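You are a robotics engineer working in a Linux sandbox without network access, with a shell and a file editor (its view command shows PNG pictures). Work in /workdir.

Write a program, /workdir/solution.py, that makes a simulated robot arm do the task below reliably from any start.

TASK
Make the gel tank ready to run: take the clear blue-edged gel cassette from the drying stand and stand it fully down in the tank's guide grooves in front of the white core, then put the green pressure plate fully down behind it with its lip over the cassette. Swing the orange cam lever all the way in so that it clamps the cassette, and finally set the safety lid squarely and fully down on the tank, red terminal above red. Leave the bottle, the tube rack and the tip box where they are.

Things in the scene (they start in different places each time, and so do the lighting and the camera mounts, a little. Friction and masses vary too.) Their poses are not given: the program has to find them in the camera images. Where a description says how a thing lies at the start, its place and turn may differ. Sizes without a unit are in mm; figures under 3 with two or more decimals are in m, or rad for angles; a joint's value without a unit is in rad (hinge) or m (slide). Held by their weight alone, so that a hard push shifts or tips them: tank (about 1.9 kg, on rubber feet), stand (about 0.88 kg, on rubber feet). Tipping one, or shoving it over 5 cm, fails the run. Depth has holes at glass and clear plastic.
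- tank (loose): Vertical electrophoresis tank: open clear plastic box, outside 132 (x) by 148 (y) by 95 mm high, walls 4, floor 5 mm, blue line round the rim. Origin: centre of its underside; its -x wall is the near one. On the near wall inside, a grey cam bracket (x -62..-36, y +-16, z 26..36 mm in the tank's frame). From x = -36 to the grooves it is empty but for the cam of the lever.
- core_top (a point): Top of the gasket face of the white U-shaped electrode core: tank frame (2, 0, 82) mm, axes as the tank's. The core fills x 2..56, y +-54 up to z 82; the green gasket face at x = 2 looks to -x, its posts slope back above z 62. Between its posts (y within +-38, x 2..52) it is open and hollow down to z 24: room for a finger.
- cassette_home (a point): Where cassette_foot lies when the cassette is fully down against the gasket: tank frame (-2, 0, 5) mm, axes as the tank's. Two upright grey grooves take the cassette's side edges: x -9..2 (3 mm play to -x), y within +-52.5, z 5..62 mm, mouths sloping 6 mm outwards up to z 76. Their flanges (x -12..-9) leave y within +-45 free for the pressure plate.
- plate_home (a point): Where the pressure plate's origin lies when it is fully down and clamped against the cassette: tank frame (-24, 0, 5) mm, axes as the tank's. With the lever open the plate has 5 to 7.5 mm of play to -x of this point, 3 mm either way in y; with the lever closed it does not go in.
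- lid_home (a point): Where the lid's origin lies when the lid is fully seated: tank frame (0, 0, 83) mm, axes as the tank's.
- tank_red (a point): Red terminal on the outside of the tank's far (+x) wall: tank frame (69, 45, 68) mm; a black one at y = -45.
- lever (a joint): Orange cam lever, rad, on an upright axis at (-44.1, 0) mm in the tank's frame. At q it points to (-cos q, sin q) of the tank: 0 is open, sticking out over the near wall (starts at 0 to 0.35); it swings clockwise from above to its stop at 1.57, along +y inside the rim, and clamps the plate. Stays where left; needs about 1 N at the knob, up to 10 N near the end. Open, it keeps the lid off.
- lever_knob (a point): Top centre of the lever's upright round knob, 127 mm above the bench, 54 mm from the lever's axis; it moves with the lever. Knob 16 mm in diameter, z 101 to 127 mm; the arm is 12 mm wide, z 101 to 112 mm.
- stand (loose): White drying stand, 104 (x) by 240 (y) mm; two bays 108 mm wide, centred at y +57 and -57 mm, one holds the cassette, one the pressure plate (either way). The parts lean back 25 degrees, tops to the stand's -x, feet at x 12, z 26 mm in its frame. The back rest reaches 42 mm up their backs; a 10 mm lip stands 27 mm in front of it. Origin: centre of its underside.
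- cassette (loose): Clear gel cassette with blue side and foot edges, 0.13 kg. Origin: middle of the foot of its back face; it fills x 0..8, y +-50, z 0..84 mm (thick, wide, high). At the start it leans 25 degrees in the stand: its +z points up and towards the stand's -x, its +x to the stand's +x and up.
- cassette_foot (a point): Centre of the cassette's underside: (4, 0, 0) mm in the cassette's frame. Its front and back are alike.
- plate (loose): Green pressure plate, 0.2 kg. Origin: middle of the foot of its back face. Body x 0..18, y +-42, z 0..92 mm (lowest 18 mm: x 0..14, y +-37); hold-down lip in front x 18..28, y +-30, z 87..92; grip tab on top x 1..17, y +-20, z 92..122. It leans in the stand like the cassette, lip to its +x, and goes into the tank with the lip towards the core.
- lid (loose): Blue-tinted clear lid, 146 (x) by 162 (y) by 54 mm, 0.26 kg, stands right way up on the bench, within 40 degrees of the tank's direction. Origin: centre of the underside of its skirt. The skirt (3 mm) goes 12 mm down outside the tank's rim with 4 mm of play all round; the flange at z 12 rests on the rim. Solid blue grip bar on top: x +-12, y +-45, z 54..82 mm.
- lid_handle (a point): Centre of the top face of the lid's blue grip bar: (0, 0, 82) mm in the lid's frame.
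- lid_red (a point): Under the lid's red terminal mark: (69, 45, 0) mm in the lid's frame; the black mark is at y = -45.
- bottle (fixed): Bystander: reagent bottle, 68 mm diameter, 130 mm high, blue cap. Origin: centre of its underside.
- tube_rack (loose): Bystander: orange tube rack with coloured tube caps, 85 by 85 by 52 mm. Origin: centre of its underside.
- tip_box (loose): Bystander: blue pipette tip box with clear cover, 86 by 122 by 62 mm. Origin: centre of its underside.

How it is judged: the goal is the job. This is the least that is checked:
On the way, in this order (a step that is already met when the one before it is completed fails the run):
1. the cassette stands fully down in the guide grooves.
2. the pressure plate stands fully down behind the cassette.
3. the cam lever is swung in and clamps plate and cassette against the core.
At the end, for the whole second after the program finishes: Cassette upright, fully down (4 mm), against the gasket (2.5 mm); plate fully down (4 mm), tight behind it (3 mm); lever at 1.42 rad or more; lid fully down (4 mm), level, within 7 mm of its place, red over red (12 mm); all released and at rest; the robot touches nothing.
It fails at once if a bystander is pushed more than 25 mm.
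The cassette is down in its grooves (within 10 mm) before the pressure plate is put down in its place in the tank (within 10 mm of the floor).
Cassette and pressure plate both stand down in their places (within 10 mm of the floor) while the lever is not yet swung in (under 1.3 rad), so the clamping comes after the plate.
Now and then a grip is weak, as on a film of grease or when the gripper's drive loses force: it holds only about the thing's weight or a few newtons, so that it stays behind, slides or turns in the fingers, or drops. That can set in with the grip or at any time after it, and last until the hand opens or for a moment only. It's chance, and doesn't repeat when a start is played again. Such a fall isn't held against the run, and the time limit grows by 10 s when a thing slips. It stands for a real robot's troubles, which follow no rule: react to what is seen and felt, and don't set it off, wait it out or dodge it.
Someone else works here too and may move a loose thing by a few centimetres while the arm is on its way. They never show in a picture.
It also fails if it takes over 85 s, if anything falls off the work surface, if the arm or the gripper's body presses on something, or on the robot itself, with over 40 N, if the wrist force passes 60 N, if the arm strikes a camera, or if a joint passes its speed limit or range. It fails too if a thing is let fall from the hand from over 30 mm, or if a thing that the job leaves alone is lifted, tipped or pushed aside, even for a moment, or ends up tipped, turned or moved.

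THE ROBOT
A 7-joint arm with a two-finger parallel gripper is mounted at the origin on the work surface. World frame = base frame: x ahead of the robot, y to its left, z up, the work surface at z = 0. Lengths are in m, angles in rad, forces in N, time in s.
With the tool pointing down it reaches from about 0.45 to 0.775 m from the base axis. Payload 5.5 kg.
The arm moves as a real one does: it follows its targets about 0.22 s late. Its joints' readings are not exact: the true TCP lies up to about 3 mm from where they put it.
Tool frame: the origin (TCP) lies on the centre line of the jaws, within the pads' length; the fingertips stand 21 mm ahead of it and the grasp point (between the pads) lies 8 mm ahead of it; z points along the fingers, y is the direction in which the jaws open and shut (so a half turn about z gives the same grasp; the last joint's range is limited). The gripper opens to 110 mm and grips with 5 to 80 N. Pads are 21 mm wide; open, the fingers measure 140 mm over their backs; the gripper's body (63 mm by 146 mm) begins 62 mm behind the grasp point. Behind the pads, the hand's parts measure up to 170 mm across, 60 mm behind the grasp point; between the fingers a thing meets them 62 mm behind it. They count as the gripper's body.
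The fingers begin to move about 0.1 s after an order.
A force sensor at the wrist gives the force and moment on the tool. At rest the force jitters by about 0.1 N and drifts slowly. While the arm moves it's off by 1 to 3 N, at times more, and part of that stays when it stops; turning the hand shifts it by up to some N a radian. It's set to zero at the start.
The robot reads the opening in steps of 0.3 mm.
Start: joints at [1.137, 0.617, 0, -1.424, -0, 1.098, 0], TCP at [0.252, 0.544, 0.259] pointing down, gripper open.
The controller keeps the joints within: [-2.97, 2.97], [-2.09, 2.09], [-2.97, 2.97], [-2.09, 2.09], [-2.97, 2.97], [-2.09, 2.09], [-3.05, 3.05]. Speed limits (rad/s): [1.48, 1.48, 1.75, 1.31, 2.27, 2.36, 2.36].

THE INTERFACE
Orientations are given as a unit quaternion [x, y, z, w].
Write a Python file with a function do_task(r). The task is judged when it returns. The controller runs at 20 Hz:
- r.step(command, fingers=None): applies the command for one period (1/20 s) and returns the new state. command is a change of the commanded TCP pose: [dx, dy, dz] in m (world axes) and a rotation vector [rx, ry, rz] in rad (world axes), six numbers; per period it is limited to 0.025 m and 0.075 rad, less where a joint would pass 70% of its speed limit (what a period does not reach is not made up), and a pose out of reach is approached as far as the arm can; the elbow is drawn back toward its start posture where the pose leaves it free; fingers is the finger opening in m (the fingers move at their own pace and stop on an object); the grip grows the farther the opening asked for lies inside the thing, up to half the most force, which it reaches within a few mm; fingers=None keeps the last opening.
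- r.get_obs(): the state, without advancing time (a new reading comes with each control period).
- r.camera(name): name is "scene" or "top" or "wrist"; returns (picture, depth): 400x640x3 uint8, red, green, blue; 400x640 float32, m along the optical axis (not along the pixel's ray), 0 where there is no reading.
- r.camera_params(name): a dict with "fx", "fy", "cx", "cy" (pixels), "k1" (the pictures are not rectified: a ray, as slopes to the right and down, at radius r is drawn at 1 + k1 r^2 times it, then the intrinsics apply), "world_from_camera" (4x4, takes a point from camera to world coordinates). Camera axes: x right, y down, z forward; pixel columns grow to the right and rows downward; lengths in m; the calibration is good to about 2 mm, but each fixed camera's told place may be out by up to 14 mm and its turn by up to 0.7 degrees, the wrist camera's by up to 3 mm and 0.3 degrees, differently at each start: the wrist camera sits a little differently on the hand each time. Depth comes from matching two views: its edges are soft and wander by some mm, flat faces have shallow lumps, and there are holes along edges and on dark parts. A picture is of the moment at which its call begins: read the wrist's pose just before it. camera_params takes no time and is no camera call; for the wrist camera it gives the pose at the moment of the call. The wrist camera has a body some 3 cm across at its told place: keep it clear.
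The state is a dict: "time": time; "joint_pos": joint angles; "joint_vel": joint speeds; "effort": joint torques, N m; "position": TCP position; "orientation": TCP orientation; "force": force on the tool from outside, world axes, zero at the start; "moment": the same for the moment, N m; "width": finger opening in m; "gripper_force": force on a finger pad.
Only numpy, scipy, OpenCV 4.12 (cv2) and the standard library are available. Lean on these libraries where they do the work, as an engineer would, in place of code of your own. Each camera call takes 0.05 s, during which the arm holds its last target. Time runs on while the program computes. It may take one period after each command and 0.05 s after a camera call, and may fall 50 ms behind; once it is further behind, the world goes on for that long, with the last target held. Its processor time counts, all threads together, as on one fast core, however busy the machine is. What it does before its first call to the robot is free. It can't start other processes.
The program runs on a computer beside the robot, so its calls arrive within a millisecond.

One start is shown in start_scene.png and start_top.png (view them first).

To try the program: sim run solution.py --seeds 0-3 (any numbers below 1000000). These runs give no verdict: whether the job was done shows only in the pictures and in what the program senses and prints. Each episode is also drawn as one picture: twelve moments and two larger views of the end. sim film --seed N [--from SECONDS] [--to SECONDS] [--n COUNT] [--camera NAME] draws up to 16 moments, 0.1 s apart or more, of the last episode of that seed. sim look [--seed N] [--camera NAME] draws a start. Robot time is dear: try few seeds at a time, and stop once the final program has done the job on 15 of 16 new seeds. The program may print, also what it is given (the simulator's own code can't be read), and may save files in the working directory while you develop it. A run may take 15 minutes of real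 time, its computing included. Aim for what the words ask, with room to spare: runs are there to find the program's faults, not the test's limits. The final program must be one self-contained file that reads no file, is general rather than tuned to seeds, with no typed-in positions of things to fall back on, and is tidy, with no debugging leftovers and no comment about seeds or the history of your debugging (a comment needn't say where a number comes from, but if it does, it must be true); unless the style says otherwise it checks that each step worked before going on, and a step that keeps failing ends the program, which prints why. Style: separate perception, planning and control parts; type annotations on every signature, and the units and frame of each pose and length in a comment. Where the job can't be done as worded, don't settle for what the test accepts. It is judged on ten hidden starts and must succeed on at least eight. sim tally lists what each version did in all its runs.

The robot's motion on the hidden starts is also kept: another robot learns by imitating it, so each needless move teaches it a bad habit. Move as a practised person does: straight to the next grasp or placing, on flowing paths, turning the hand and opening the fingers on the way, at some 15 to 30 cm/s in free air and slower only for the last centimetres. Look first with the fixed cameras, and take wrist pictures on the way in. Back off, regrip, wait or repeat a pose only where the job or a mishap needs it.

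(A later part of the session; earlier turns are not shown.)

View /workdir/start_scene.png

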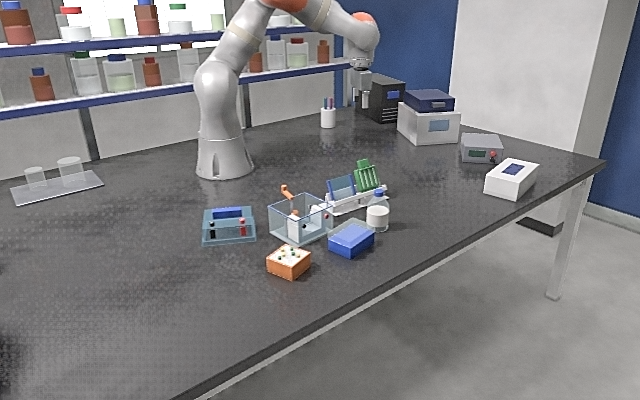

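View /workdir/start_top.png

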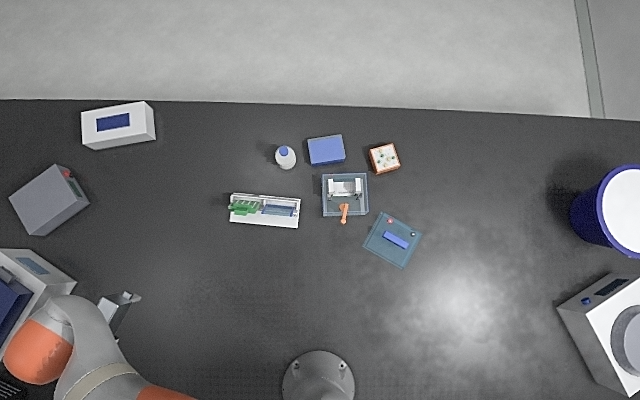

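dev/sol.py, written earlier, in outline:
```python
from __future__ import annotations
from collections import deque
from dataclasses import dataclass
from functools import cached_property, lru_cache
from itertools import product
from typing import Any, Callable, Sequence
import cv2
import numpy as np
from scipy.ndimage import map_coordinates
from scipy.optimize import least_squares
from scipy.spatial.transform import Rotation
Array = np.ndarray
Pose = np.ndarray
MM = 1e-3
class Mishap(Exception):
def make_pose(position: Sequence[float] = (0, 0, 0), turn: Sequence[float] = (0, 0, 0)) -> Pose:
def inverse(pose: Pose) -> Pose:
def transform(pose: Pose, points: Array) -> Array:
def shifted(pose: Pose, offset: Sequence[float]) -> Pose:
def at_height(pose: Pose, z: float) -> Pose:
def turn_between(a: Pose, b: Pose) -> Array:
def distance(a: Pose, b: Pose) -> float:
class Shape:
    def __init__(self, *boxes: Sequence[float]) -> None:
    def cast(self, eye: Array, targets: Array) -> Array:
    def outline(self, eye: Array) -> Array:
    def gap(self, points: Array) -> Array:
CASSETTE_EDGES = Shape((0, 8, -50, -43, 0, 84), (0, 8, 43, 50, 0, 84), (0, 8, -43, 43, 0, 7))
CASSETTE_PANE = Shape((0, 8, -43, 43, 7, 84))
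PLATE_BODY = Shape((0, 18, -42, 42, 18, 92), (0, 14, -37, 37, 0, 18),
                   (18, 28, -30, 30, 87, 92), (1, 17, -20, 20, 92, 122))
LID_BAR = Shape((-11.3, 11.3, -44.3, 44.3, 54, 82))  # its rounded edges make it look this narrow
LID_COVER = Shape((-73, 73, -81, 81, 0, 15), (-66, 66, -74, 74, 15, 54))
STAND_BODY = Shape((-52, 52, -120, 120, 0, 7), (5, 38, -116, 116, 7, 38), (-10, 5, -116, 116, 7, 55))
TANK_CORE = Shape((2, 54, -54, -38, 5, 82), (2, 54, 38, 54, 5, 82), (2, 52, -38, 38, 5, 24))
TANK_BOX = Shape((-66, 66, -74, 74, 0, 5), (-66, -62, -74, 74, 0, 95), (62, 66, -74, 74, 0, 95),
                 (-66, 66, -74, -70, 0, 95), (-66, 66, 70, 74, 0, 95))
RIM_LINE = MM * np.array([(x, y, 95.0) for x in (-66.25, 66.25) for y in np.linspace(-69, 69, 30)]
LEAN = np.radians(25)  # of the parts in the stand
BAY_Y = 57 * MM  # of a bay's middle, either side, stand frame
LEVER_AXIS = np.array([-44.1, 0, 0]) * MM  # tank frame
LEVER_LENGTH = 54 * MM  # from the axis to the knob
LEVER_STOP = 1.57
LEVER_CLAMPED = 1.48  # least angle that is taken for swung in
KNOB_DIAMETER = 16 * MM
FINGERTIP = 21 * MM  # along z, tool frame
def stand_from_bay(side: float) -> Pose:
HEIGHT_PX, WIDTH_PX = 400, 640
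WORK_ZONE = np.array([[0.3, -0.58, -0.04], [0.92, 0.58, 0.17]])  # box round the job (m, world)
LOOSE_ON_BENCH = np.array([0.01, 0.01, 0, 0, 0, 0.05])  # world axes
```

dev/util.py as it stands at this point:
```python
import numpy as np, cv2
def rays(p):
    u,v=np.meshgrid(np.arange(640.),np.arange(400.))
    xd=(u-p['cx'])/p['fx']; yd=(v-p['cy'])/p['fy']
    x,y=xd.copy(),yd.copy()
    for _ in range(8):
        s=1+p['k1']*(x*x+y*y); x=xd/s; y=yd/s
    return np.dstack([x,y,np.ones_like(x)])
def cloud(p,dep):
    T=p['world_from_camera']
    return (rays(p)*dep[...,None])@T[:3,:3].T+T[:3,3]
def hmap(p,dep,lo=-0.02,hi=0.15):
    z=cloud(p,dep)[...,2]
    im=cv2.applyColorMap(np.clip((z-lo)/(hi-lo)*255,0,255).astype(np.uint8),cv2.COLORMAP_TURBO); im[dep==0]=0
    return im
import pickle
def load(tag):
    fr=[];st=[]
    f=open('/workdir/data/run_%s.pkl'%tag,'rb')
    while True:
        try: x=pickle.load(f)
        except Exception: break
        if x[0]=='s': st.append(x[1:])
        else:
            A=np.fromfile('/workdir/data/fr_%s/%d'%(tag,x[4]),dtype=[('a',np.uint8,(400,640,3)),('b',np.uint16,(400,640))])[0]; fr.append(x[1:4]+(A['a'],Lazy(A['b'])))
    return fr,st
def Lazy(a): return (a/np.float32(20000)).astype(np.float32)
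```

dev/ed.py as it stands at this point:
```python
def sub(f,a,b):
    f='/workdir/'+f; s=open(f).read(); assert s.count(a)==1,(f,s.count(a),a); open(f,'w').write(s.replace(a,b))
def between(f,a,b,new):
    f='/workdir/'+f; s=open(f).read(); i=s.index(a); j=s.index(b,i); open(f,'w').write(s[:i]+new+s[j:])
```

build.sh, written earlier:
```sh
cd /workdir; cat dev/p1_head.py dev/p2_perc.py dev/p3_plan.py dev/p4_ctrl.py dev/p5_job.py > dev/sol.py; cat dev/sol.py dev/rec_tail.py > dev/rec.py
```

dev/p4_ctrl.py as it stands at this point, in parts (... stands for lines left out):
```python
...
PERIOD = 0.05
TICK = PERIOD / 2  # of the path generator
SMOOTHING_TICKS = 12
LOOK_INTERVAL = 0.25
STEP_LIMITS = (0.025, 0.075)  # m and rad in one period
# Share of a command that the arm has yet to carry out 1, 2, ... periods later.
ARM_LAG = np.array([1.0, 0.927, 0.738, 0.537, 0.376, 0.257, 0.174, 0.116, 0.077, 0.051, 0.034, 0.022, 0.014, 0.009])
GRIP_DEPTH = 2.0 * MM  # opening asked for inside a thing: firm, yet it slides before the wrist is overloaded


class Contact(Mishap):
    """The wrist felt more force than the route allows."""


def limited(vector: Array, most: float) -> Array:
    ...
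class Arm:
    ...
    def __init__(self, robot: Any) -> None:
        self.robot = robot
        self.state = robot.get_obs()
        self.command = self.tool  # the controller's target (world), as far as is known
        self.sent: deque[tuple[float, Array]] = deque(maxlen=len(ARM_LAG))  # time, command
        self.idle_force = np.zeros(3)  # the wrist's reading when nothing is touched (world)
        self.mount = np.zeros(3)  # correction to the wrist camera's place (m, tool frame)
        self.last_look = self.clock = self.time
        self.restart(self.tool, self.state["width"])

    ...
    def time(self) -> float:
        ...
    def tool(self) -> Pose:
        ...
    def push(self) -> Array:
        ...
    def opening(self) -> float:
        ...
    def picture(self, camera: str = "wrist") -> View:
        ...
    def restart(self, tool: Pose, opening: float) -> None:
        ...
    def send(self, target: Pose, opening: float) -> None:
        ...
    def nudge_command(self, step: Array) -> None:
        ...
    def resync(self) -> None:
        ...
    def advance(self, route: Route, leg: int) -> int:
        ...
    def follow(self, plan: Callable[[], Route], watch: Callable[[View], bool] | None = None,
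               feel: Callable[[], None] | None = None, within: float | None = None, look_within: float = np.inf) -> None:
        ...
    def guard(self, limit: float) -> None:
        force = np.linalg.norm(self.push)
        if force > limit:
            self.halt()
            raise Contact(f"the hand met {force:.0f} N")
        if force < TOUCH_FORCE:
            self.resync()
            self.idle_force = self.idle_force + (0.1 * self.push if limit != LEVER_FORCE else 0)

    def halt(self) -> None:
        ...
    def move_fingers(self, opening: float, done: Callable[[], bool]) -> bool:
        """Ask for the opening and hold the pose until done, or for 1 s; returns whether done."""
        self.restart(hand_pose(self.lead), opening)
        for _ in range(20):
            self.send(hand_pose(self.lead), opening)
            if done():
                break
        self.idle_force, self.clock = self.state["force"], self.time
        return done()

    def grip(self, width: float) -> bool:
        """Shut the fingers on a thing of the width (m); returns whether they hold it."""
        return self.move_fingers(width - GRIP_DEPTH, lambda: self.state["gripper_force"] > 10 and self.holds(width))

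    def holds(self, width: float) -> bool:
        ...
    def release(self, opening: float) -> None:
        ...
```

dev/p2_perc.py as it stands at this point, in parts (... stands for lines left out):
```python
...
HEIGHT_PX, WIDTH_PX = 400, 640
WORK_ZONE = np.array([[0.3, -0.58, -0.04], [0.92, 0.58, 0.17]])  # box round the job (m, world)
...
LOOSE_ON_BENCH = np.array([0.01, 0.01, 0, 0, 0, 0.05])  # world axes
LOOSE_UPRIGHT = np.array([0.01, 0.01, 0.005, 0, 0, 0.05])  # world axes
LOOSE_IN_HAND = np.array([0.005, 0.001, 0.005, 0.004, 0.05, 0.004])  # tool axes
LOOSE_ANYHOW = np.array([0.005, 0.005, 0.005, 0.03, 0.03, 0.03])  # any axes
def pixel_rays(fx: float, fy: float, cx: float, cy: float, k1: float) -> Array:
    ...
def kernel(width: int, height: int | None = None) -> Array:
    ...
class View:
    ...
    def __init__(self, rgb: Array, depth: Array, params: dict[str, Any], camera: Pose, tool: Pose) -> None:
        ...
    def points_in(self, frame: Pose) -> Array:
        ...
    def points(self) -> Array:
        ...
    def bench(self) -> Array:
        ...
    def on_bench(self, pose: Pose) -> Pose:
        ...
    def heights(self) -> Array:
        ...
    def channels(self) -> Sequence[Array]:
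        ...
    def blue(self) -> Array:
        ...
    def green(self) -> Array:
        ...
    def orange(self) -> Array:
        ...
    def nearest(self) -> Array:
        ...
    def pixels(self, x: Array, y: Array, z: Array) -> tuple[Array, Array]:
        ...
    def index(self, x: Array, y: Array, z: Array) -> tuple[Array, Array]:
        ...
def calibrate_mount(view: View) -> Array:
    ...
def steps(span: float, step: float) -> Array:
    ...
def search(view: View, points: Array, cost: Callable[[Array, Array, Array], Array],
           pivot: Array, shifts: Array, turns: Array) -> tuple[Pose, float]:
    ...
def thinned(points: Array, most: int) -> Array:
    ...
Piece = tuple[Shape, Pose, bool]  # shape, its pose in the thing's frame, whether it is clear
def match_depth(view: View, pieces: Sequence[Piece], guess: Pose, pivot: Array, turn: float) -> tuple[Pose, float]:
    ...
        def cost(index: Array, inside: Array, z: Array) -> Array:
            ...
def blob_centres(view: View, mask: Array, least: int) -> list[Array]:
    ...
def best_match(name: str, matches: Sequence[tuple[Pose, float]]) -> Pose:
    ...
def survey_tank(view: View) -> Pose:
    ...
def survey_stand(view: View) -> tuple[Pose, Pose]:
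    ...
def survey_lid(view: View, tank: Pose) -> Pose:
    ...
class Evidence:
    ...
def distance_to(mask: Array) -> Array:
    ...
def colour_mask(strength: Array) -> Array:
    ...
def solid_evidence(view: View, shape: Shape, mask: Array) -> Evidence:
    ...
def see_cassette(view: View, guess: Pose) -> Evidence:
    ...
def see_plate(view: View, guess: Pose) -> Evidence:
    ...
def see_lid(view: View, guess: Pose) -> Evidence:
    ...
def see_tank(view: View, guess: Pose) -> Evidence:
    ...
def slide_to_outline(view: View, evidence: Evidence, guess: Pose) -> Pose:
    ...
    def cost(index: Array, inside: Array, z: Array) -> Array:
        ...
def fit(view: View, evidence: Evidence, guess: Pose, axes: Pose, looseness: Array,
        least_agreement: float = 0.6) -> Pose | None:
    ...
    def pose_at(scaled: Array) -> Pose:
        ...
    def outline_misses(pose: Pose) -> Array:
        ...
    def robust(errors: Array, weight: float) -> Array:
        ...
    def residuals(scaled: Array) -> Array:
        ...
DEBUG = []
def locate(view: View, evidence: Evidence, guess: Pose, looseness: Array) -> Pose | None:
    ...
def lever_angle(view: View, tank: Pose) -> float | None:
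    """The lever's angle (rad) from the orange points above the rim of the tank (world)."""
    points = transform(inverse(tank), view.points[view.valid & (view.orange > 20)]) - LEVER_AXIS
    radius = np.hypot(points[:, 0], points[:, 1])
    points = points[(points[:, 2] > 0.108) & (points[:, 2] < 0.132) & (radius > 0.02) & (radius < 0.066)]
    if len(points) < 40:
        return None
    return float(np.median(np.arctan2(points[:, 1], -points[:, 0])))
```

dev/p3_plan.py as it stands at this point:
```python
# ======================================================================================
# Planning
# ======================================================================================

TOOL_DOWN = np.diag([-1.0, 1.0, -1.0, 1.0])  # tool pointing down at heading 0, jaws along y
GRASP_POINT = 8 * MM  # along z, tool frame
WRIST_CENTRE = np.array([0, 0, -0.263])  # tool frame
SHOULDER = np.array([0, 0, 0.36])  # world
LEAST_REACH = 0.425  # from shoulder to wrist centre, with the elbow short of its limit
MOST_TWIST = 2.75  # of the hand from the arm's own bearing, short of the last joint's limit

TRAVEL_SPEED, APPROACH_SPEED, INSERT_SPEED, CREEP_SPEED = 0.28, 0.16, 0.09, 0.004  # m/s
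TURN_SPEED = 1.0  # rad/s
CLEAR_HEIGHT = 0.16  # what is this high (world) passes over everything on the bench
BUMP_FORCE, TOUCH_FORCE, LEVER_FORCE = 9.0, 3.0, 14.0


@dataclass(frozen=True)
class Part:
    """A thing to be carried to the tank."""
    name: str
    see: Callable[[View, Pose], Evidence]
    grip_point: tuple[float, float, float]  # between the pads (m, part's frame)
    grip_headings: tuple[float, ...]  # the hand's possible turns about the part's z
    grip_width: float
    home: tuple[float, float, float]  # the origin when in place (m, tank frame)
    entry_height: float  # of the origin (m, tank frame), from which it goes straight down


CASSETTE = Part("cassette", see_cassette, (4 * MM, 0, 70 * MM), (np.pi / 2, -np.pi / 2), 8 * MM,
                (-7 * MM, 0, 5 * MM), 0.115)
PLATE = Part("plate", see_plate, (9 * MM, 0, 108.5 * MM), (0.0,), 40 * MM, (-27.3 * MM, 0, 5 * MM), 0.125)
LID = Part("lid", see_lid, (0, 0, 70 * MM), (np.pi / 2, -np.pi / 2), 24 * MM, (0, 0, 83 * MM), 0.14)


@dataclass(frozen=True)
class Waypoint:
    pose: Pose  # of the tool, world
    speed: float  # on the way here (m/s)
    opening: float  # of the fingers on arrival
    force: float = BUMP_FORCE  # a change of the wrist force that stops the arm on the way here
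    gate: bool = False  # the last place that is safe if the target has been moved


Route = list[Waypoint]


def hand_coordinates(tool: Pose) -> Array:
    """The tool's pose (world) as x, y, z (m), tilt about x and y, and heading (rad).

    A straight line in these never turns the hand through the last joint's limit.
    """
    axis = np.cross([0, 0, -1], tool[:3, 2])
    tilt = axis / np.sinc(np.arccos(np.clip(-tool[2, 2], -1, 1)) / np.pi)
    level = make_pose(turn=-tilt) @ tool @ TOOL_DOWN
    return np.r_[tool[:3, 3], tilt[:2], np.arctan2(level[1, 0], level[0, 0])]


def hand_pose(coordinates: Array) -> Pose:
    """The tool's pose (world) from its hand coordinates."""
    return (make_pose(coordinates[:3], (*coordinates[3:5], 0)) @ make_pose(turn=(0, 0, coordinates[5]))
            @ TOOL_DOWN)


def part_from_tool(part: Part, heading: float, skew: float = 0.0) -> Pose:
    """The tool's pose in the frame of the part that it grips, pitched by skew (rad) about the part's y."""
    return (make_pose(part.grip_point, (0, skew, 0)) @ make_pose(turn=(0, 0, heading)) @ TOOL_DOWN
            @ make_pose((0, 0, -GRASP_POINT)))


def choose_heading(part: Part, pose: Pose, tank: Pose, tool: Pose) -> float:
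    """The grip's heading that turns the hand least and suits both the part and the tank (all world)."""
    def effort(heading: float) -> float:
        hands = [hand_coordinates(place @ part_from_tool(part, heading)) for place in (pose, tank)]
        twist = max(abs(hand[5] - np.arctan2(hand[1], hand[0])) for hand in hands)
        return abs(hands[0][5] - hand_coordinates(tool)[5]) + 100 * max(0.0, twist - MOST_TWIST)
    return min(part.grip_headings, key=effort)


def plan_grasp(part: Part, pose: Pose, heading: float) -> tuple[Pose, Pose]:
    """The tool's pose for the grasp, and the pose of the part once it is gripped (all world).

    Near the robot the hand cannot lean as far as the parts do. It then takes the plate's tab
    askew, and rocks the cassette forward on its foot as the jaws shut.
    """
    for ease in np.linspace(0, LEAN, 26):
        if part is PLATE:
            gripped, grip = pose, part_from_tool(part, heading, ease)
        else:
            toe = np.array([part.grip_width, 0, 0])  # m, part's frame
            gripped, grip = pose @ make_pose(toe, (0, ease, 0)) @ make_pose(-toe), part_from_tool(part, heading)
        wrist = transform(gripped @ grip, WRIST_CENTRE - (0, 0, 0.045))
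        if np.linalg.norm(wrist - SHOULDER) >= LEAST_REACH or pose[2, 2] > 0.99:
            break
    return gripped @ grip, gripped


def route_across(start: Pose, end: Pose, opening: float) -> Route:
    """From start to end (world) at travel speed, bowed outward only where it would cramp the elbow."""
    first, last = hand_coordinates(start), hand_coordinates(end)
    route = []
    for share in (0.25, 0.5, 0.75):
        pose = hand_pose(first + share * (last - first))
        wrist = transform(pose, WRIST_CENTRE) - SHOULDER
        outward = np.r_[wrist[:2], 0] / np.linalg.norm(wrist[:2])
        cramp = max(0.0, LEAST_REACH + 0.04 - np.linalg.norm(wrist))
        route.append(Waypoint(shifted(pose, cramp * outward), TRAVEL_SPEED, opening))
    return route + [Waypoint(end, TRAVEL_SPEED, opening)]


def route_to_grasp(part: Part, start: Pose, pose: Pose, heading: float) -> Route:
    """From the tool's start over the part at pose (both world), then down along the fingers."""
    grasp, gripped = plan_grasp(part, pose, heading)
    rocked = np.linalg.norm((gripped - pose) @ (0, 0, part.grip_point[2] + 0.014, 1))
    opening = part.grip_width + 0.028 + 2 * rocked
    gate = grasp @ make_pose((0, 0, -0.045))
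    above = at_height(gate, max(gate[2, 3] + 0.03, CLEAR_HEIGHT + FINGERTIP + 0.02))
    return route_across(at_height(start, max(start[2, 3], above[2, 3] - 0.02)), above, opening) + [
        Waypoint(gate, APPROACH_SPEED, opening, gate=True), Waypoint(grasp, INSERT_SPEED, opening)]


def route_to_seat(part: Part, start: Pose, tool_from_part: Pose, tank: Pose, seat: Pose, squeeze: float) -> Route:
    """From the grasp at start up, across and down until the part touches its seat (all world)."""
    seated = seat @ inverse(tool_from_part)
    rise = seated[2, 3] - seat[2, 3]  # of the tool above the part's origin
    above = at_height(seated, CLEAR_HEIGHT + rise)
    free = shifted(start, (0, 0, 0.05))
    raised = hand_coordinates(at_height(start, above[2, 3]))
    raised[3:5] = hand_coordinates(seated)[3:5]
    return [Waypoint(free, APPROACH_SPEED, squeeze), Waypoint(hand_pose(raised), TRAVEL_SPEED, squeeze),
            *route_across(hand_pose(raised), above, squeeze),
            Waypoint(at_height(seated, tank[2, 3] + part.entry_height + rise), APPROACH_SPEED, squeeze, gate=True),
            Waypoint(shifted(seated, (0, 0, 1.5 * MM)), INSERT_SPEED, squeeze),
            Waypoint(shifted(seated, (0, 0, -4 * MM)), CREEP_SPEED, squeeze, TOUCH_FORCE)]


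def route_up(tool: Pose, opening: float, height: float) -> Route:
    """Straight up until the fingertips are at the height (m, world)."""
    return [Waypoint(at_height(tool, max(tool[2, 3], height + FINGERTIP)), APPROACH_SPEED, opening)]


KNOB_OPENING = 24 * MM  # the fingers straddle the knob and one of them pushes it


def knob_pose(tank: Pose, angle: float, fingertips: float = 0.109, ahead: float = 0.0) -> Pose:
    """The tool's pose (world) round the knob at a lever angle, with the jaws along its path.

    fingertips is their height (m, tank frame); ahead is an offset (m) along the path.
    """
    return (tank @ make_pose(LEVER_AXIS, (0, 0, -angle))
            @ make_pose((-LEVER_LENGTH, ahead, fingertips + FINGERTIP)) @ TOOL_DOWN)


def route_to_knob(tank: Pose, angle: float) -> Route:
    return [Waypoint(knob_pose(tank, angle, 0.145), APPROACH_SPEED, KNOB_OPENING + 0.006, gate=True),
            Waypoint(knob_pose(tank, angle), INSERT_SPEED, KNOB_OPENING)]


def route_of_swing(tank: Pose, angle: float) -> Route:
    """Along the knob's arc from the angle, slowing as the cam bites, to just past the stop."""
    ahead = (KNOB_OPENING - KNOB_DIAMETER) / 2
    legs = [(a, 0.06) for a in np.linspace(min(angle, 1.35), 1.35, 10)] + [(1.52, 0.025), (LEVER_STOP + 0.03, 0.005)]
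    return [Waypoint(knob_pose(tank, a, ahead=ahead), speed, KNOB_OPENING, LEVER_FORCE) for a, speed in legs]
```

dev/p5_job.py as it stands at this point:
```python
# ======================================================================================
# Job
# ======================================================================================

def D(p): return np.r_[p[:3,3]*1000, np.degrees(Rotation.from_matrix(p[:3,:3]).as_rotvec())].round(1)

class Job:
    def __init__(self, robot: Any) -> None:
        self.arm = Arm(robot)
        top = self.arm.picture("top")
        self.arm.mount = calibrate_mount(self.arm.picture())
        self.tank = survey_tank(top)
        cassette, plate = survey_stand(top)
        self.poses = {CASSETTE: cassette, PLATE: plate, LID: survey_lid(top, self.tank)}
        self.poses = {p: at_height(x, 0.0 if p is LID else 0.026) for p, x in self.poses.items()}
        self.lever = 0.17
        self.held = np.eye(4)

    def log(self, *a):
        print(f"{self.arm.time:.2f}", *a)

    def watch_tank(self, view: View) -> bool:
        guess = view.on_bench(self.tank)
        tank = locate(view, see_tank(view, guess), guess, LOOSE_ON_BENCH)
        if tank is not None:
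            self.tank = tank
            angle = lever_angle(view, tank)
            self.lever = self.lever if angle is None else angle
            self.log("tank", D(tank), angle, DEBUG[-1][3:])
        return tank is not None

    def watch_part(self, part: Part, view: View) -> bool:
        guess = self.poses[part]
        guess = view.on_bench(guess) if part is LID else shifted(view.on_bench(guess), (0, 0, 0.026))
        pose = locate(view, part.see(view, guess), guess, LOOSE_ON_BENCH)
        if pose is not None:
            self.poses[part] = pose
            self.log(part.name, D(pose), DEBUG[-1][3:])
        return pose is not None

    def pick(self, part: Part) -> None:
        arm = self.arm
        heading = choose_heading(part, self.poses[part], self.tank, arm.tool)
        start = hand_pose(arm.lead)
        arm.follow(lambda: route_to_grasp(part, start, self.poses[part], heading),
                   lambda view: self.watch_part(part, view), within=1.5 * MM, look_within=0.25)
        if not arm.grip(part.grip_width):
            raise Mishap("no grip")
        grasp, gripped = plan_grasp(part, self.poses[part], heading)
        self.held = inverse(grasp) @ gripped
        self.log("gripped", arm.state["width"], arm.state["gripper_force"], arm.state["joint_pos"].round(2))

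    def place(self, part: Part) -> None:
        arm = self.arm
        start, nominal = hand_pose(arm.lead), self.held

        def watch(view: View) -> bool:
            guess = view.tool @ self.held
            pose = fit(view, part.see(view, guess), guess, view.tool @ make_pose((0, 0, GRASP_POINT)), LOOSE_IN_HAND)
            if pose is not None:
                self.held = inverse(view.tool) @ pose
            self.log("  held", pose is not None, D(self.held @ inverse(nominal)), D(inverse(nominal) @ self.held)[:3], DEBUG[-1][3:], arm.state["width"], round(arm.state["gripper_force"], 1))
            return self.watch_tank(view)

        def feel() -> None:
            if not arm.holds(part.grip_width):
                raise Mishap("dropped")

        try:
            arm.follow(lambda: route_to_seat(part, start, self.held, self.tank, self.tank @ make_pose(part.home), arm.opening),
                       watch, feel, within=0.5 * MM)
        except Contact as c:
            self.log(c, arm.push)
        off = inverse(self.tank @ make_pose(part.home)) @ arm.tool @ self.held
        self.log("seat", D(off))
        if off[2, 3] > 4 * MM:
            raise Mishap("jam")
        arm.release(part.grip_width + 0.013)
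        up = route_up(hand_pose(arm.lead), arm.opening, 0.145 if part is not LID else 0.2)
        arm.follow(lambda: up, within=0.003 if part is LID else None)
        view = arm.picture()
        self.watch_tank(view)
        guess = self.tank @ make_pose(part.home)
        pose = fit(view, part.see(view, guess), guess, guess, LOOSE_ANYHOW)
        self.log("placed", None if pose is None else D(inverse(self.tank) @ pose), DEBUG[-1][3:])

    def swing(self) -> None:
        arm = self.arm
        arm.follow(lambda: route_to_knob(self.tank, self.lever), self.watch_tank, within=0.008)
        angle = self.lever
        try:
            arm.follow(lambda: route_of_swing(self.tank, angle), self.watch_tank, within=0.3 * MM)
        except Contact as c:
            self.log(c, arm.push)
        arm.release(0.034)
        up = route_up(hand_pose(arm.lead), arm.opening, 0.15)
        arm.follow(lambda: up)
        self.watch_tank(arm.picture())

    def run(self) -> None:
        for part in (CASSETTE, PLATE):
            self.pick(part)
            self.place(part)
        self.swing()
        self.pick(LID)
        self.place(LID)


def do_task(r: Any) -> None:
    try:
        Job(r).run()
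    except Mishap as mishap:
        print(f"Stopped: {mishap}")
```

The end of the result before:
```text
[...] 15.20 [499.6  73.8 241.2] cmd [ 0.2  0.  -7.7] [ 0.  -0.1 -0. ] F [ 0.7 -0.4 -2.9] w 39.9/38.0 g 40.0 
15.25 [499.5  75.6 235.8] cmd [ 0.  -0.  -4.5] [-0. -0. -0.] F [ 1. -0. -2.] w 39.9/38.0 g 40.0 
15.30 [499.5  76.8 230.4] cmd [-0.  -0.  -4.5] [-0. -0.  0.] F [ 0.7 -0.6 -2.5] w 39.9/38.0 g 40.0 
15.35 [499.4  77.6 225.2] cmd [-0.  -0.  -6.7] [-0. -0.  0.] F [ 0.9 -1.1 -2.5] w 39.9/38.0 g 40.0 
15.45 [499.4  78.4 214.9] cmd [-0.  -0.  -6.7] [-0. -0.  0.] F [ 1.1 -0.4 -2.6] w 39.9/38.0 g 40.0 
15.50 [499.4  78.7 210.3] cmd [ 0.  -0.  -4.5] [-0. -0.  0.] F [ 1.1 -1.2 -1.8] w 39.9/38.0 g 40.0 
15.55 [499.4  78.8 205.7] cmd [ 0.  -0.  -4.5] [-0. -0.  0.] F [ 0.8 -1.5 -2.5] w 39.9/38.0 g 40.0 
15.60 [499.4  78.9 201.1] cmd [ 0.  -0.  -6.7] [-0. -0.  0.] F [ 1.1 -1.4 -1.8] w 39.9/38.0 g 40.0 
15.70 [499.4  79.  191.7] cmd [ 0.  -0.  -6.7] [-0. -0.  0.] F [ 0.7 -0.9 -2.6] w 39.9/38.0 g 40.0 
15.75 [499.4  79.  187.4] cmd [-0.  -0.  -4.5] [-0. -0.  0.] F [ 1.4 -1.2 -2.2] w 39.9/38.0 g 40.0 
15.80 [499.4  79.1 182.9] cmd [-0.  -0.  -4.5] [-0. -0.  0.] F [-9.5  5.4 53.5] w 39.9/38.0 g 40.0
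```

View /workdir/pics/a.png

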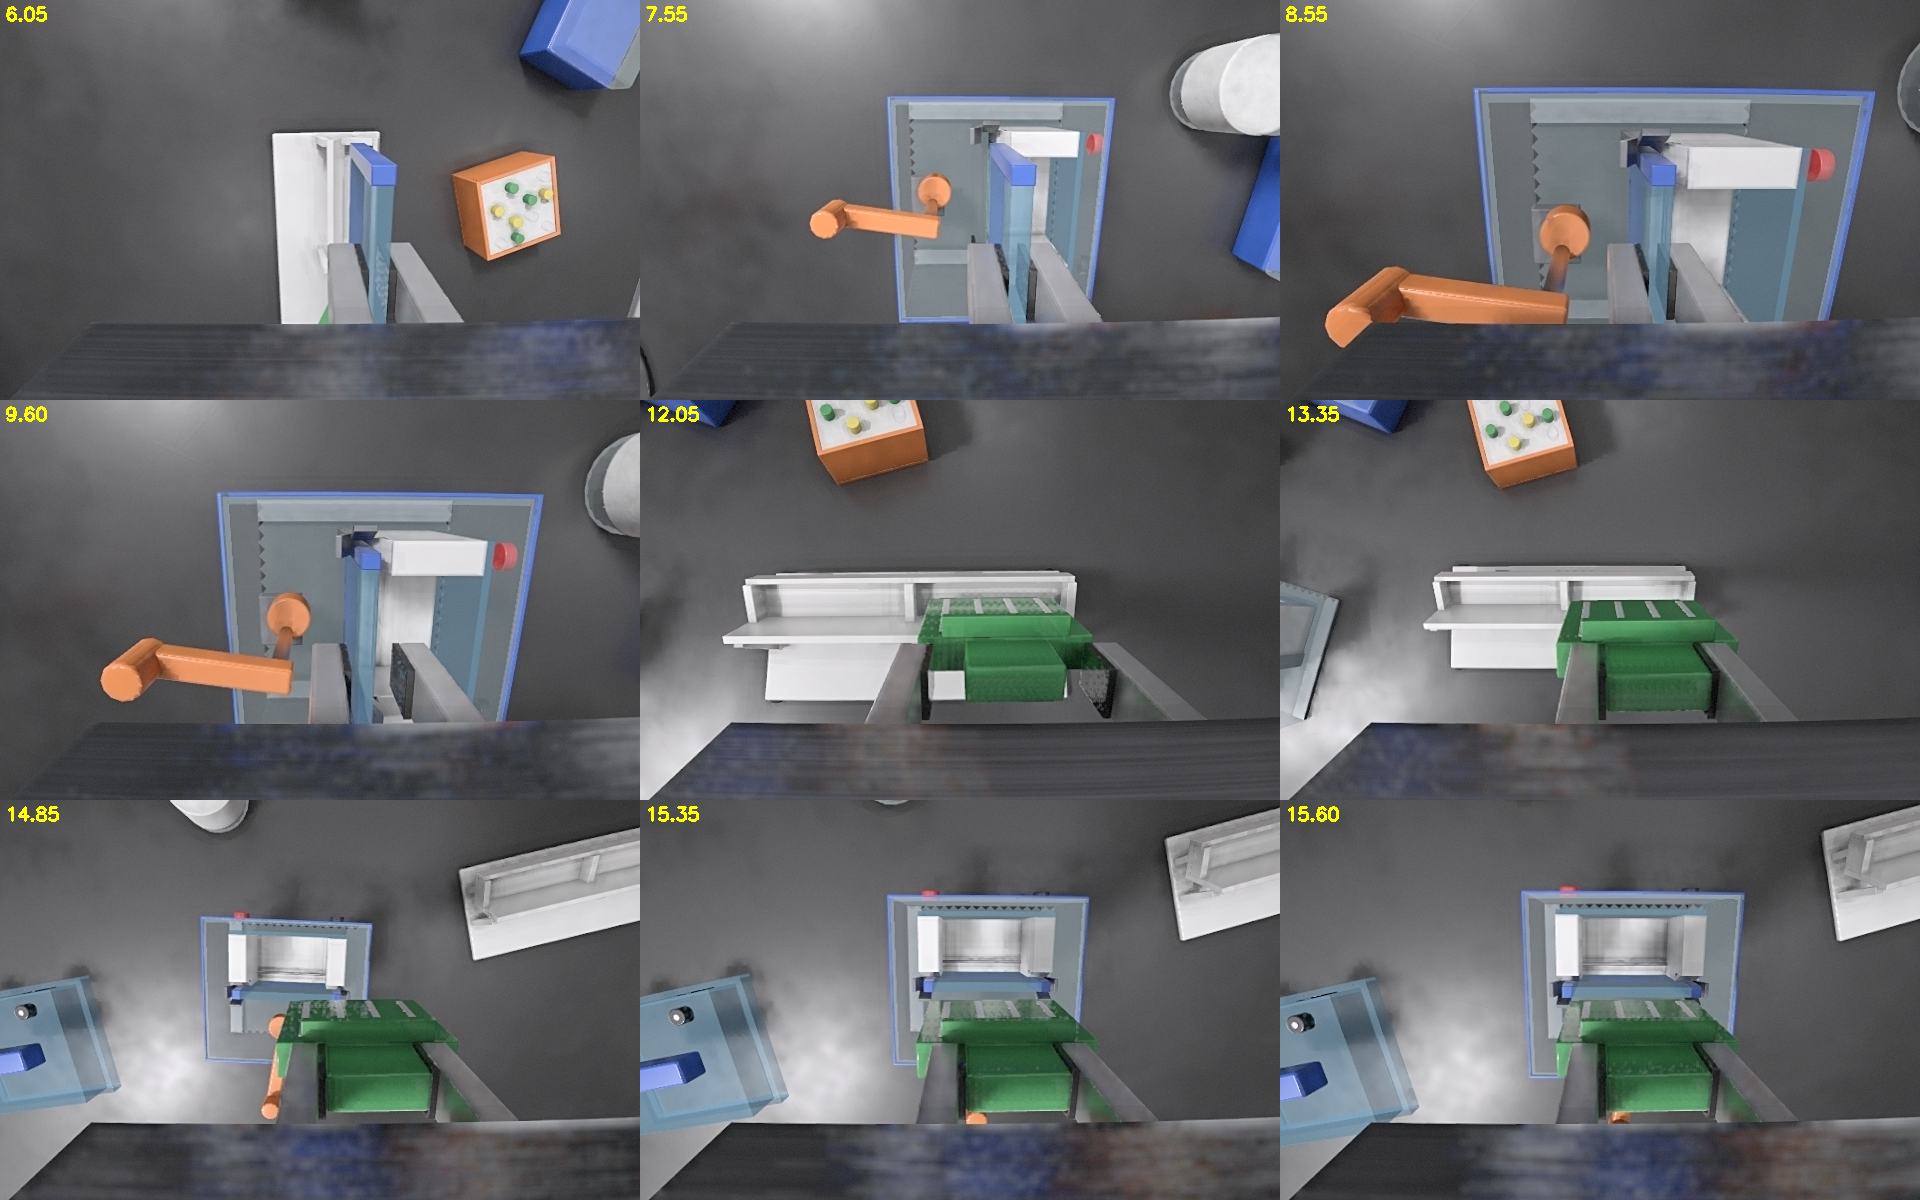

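```bash
cd /workdir; cat > dev/ov.py <<'E'
from sol import *
from util import load
import sol
np.set_printoptions(precision=2,suppress=True,linewidth=200)
def tool(o): return make_pose(o['position'],Rotation.from_quat(o['orientation']).as_rotvec())
class Run:
    def __init__(s,tag):
        s.fr,s.st=load(tag); n,o,p,im,dep=s.fr[1]; s.m=calibrate_mount(View(im,dep,p,p['world_from_camera'],tool(o)))
    def view(s,t):
        n,o,p,im,dep=min(s.fr,key=lambda f:abs(f[1]['time']-t)); T=tool(o)
        return View(im,dep,p,shifted(p['world_from_camera'],T[:3,:3]@s.m*(n=='wrist')),T)
def P(*a): return make_pose(np.array(a[:3])*MM,np.radians(a[3:]))
def DD(p): return np.r_[p[:3,3]*1000, np.degrees(Rotation.from_matrix(p[:3,:3]).as_rotvec())].round(1)
def zoom(v,box,items,s=5,mask=None):
    x0,y0,x1,y1=box; im=cv2.resize(v.rgb[y0:y1,x0:x1],None,fx=s,fy=s,interpolation=cv2.INTER_CUBIC)
    if mask is not None:
        m=cv2.resize(mask[y0:y1,x0:x1].astype(np.uint8),None,fx=s,fy=s,interpolation=0); im[m!=cv2.erode(m,kernel(3))]=(255,255,0)
    for pose,pts,c in items:
        u,w=v.pixels(*transform(v.from_world@pose,pts).T)
        for a,b in zip(u,w): cv2.circle(im,(int(round((a-x0+.5)*s-.5)),int(round((b-y0+.5)*s-.5))),2,c,-1)
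    return im[...,::-1]
def eye(v,p): return transform(inverse(p),v.camera[:3,3])
E
cat > dev/t5.py <<'E'
from ov import *
r=Run('490b'); tank=P(518.2,74.2,-3,0,0,-13.5); T=[]
for t,box in [(9.6,(280,110,460,250)),(15.35,(250,160,430,300))]:
    v=r.view(t); g=tank@make_pose(CASSETTE.home); ev=see_cassette(v,g); p=fit(v,ev,g,g,LOOSE_ANYHOW,0); print(DD(inverse(tank)@p),DEBUG[-1][3:])
    T.append(zoom(v,box,[(p,CASSETTE_EDGES.outline(eye(v,p)),(255,0,0))],mask=ev.distances<0))
    L=v.points_in(tank)*1000; m=v.valid&(v.blue>20)&(abs(L[...,2]-89)<1.5)&(abs(L[...,0])<20)&(abs(L[...,1])<55); print(np.percentile(L[m],[2,50,98],axis=0))
for t,box in [(13.35,(265,185,465,325)),(15.6,(265,185,465,325))]:
    v=r.view(t); g=v.tool@inverse(part_from_tool(PLATE,0)); ev=see_plate(v,g); p=fit(v,ev,g,v.tool,LOOSE_IN_HAND); print(DD(inverse(g)@p),DD(inverse(tank)@p))
    T.append(zoom(v,box,[(p,PLATE_BODY.outline(eye(v,p)),(255,0,0))],mask=ev.distances<0)[:,:900])
    L=v.points_in(p)*1000
    for z in (5,12,25,40,55):
        m=v.valid&(abs(L[...,2]-z)<3)&(abs(L[...,1])<30)&(abs(L[...,0]-16)<8)
        if m.sum(): print(z,np.percentile(L[m][:,0],[10,50,90]))
cv2.imwrite('pics/a.png',np.vstack([np.hstack(T[:2]),np.hstack(T[2:])]))
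E
python3 dev/t5.py
```

View /workdir/pics/a.png

```text
[-6.7 -1.6  6.5 -0.9 -0.1  0. ] (np.float64(0.55), np.float64(0.52))
[[-6.69 42.05 87.85]
 [-2.79 45.61 89.62]
 [ 1.35 49.11 90.42]]
[-5.9  0.4  5.7 -0.1  0.6  1.3] (np.float64(0.79), np.float64(0.42))
[[ -5.67 -48.86  87.67]
 [ -1.86  43.47  89.3 ]
 [  1.24  49.23  90.37]]
[-0.2  0.1  0.7  0.1  0.8 -0.1] [ 128.6 -364.6   96.3    2.7  -16.4   16. ]
5 [13.96 14.63 15.65]
12 [15.55 16.21 17.22]
25 [17.68 18.26 18.81]
40 [18.06 18.43 18.86]
55 [18.31 18.93 19.73]
[-1.2  0.5  1.1  0.2  1.2 -0.1] [-23.5   0.4  88.3   0.   -1.8   0.2]
5 [16.62 16.68 16.74]
12 [17.2  17.63 18.4 ]
25 [18.54 19.29 19.97]
40 [18.52 19.   19.5 ]
55 [18.86 19.64 20.29]
```

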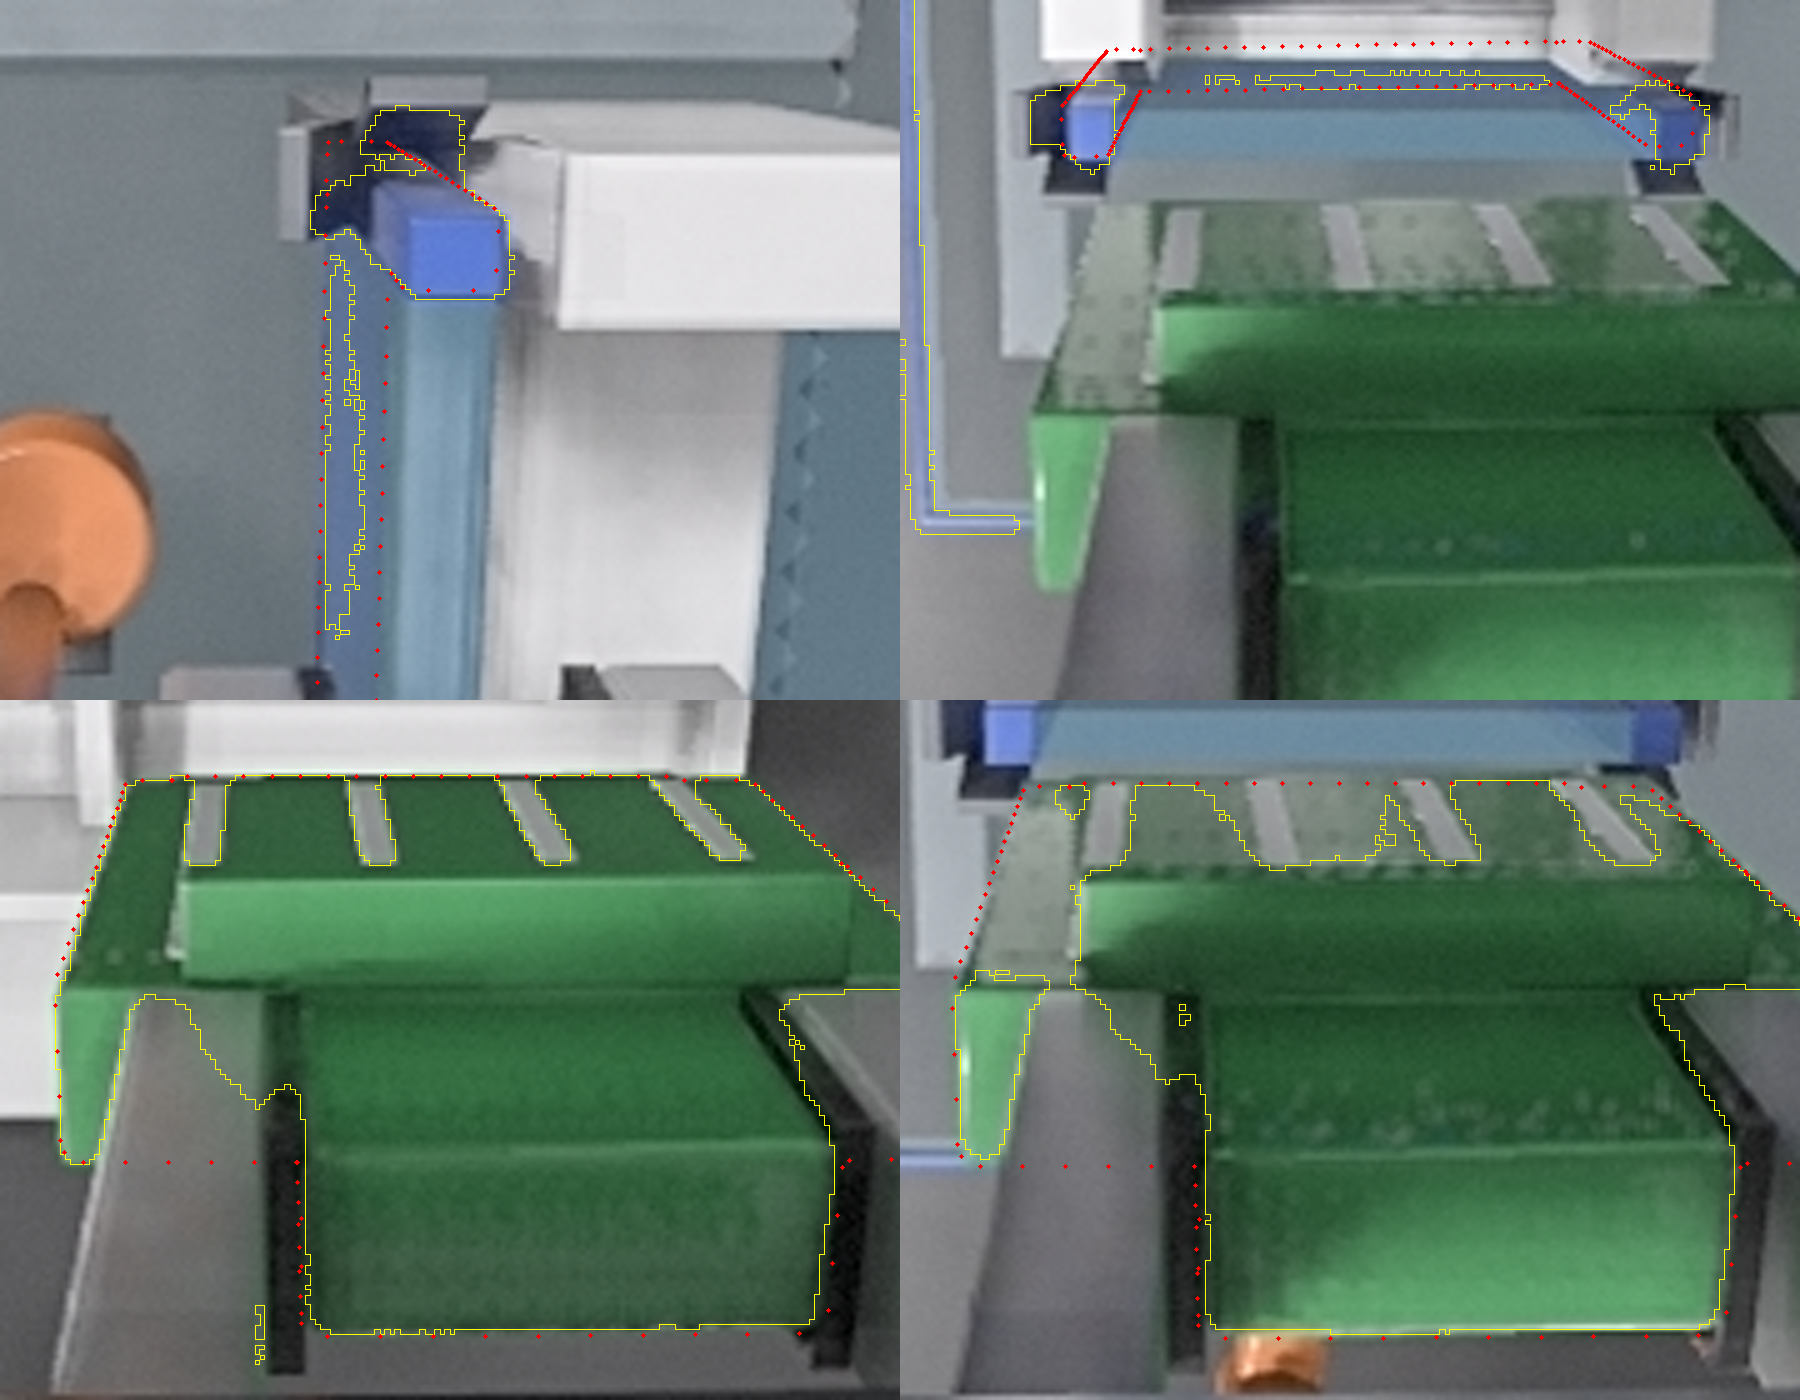

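```bash
cd /workdir/dev; python3 - <<'E'
from ed import *
C='dev/p4_ctrl.py'
between(C,"        if force < TOUCH_FORCE:","    def halt",'''        if limit != LEVER_FORCE:
            self.resync()
            self.idle_force = self.idle_force + 0.12 * self.push

''')
sub(C,'self.idle_force, self.clock = self.state["force"], self.time','self.clock = self.time')
sub(C,"GRIP_DEPTH = 2.0","GRIP_DEPTH = 0.8")
sub(C,'["gripper_force"] > 10','["gripper_force"] > 5')
P='dev/p2_perc.py'
sub(P,"    points = points[(points[:, 2] > 0.108) & (points[:, 2] < 0.132) & (radius > 0.02) & (radius < 0.066)]","    top = np.where(radius > LEVER_LENGTH - KNOB_DIAMETER / 2, 127 * MM, 112 * MM)  # of knob and arm\n    points = points[(np.abs(points[:, 2] - top) < 1.5 * MM) & (radius > 0.025) & (radius < 0.064)]")
sub(P,"    if len(points) < 40:","    if len(points) < 150:")
L='dev/p3_plan.py'
sub(L,"            Waypoint(shifted(seated, (0, 0, 1.5 * MM)), INSERT_SPEED, squeeze),","            Waypoint(shifted(seated, (0, 0, 8 * MM)), INSERT_SPEED, squeeze),\n            Waypoint(shifted(seated, (0, 0, 1.5 * MM)), 0.025, squeeze),")
J='dev/p5_job.py'
sub(J,"guess, guess, LOOSE_ANYHOW)","guess, guess, LOOSE_ANYHOW, 0.4)")
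E
cd ..; sh dev/build.sh; time sim run dev/rec.py --seeds 0; tail -n +7 data/log_490b.txt
```

```text
seed 0: ran (18.35 s, 0.05 s of it while the program computed)
  peaks (forces smoothed over 0.04 s; joint_speed as a share of its limit): {'wrist_N': 14.42, 'joint_speed': 0.6}
  printed:
    tag 490b
    Stopped: jam
seed 0 drawn, picture: /workdir/pics/film_20_0.png
1 run
5.00 gripped 0.008036 5.05538921803236 [-0.67  0.73  0.28 -1.91  0.19  0.15 -2.28]
5.10   held True [ 1.  -0.1 -0.3 -0.2 -0.7  0.1] [-0.2 -0.   0.3] (0.97, 0.28) 0.007749 29.7
5.35   held True [ 1.  -0.1 -0.5 -0.3 -0.5  0.2] [-0.3 -0.3  0.5] (0.97, 0.3) 0.007749 29.7
5.60   held True [ 1.  -0.3 -0.5 -0.3 -0.4  0.2] [-0.2 -0.4  0.6] (0.97, 0.45) 0.007749 29.7
5.85   held True [ 1.  -0.3 -0.8 -0.3 -0.3  0.2] [-0.1 -0.5  0.8] (0.91, 0.42) 0.007749 29.7
6.10   held True [ 0.9  0.  -0.7 -0.3 -0.3  0.2] [-0.4 -0.5  0.7] (0.97, 0.47) 0.007749 29.6
6.35   held True [ 0.9  0.1 -0.3 -0.4 -0.6  0.2] [-0.6  0.   0.3] (0.98, 0.48) 0.007749 29.6
6.60   held True [ 0.9  0.1 -0.3 -0.5 -0.7  0.2] [-0.8 -0.   0.3] (0.97, 0.5) 0.007749 29.6
6.60 tank [517.2  73.6  -3.4   0.    0.  -13.6] None (1.0, 0.48)
6.85   held True [ 1.   0.2 -0.8 -0.5 -0.3  0.3] [-1.  -0.5  0.9] (0.9, 0.55) 0.007749 29.6
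6.85 tank [517.4  73.3  -3.2   0.    0.  -13.7] 0.15438860603386592 (0.89, 0.65)
7.10   held True [ 1.   0.2 -0.6 -0.5 -0.5  0.2] [-0.8 -0.3  0.6] (0.95, 0.5) 0.007749 29.6
7.10 tank [517.9  73.4  -3.    0.    0.  -13.5] 0.1761140798274784 (0.97, 0.82)
7.35   held True [ 0.9  0.2 -0.3 -0.4 -0.6  0.2] [-0.7 -0.2  0.3] (0.97, 0.49) 0.007749 29.6
7.35 tank [518.1  73.7  -3.    0.    0.  -13.5] 0.18455185984300088 (0.97, 0.81)
7.60   held True [ 1.   0.  -0.9 -0.2 -0.3  0.2] [-0.3 -0.6  1. ] (0.94, 0.48) 0.007749 29.6
7.60 tank [518.2  73.9  -3.    0.    0.  -13.5] 0.18280860385439582 (0.99, 0.71)
7.85   held True [ 0.9  0.2 -0.7 -0.3 -0.4  0.1] [-0.6 -0.3  0.7] (0.95, 0.49) 0.007749 29.6
7.85 tank [518.2  73.8  -2.9   0.    0.  -13.5] 0.19255623783048398 (1.0, 0.65)
8.10   held True [ 1.   0.1 -0.3 -0.3 -0.7  0.1] [-0.5  0.   0.3] (0.98, 0.45) 0.007749 29.6
8.10 tank [518.3  73.9  -2.9   0.    0.  -13.5] 0.1906716732579289 (1.0, 0.61)
8.35   held True [ 1.1  0.1 -0.2 -0.3 -0.8  0.1] [-0.5  0.1  0.2] (0.93, 0.46) 0.007749 29.6
8.35 tank [518.3  74.   -2.9   0.    0.  -13.6] 0.19348209442433864 (1.0, 0.55)
8.60   held True [ 0.9  0.2 -0.5 -0.3 -0.4  0.2] [-0.6 -0.4  0.6] (0.85, 0.41) 0.007749 29.6
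8.60 tank [518.3  74.   -2.7   0.    0.  -13.5] 0.22005361175436342 (1.0, 0.51)
8.85   held True [ 0.8  0.3 -0.9 -0.2  0.1  0.2] [-0.5 -0.9  0.9] (0.74, 0.36) 0.007749 29.6
8.85 tank [518.4  74.   -2.8   0.    0.  -13.5] 0.2537583889581503 (1.0, 0.5)
9.00 the hand met 8 N [-2.1  -2.72 14.75]
9.00 seat [-0.1 -1.3  1.1 -0.9 -0.3 -0.1]
9.80 tank [518.2  74.   -2.9   0.    0.  -13.5] 0.19354376320562025 (1.0, 0.57)
9.80 placed [-6.4 -1.7  6.3 -0.9 -0.5 -0. ] (0.6, 0.55)
11.25 plate [ 571.9 -312.2   22.3    0.5  -25.     2.3] (0.93, 0.58)
11.50 plate [ 571.6 -312.1   22.2    0.5  -25.     2.2] (0.95, 0.83)
11.75 plate [ 571.6 -311.5   22.3    0.5  -25.     2.4] (0.99, 0.74)
12.00 plate [ 571.7 -311.6   22.4    0.5  -25.     2.3] (0.93, 0.79)
12.25 plate [ 571.9 -311.8   22.6    0.5  -25.     2.2] (0.94, 0.74)
12.75 gripped 0.039893 28.387215435504913 [-0.73  0.71  0.11 -1.75  0.54  0.4  -1.17]
12.85   held True [-1.5  0.1 -0.7 -0.1  1.1  0.1] [-0.8  0.3  0.9] (1.0, 0.69) 0.039893 28.8
13.10   held True [-1.5 -0.  -0.6 -0.1  1.1  0.1] [-0.8  0.3  0.8] (1.0, 0.7) 0.039893 28.9
13.35   held True [-1.4 -0.  -0.7 -0.2  0.7  0.1] [-0.1  0.3  0.8] (0.97, 0.82) 0.039893 28.9
13.60   held True [-1.4 -0.1 -0.6 -0.1  0.8  0.2] [-0.1  0.1  0.7] (0.98, 0.82) 0.039893 28.9
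13.85   held True [-4.3 -0.4 -0.7  0.1  8.2 -0. ] [-12.3  -0.5   3.2] (0.74, 0.83) 0.039893 28.4
14.10   held True [-1.4 -0.3  4.1 -0.   6.2 -0. ] [-11.2  -0.3  -2.4] (0.98, 0.46) 0.039893 28.4
14.10 tank [515.8  74.8  -2.8   0.    0.  -13.8] None (0.98, 0.48)
14.35   held True [-1.4 -0.1  4.  -0.1  5.6  0. ] [-10.    0.1  -2.6] (1.0, 0.47) 0.039893 28.4
14.35 tank [516.   74.7  -2.9   0.    0.  -13.5] 0.08586378217498869 (0.97, 0.61)
14.60   held True [-1.2 -0.1  4.1 -0.2  4.8  0.2] [-8.6  0.3 -2.9] (1.0, 0.54) 0.039893 28.4
14.60 tank [516.5  74.7  -3.    0.    0.  -13.6] 0.12140603437312698 (0.98, 0.96)
14.85   held True [-1.  -0.2  4.2 -0.1  4.   0.3] [-7.2  0.1 -3.3] (0.99, 0.61) 0.039893 28.4
14.85 tank [517.1  74.6  -3.1   0.    0.  -13.5] 0.10458064855685915 (0.95, 0.96)
15.10   held True [-0.9 -0.5  4.3 -0.2  4.   0.3] [-7.2 -0.  -3.4] (0.85, 0.65) 0.039893 28.4
15.10 tank [517.7  74.3  -3.1   0.    0.  -13.5] 0.1363046771129987 (0.99, 0.75)
15.35   held True [-1.2 -0.7  4.1 -0.1  4.9  0.2] [-8.6 -0.6 -2.9] (0.97, 0.56) 0.039893 28.4
15.35 tank [518.4  74.2  -3.    0.    0.  -13.5] None (1.0, 0.71)
15.60   held True [-1.1 -0.4  4.1 -0.1  5.   0.1] [-9.  -0.2 -2.9] (0.93, 0.36) 0.039893 28.4
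15.60 tank [518.4  74.2  -3.1   0.    0.  -13.6] None (1.0, 0.68)
15.85   held True [-1.1 -0.3  4.2 -0.2  4.4  0.1] [-7.8  0.1 -3.2] (0.89, 0.38) 0.039893 28.4
15.85 tank [518.4  74.2  -3.1   0.    0.  -13.6] None (1.0, 0.7)
16.10   held True [-1.1 -0.4  4.2 -0.3  4.7  0.1] [-8.4  0.2 -3.1] (0.92, 0.34) 0.039893 28.4
16.10 tank [518.3  74.3  -3.1   0.    0.  -13.6] 0.16113265525402984 (1.0, 0.71)
16.35   held True [-1.2 -0.4  4.1 -0.3  5.   0.2] [-9.   0.2 -2.9] (0.92, 0.32) 0.039893 28.4
16.35 tank [518.3  74.4  -3.    0.    0.  -13.6] None (1.0, 0.74)
16.60   held True [-1.8 -0.6  3.8 -0.3  7.8  0.1] [-13.9   0.1  -1.5] (0.89, 0.38) 0.039893 28.4
16.60 tank [518.2  74.4  -3.    0.    0.  -13.4] None (1.0, 0.8)
16.85   held True [-1.9 -0.6  3.8 -0.3  9.3 -0.1] [-16.8  -0.1  -0.8] (0.89, 0.66) 0.039893 28.4
16.85 tank [518.2  74.4  -2.9   0.    0.  -13.5] None (1.0, 0.69)
17.05 the hand met 4 N [-4.34  0.91  0.95]
17.05 seat [-5.6 -1.3  4.5 -0.2  2.4  0.1]
Stopped: jam

real	1m23.223s
user	0m0.065s
sys	0m0.017s
```

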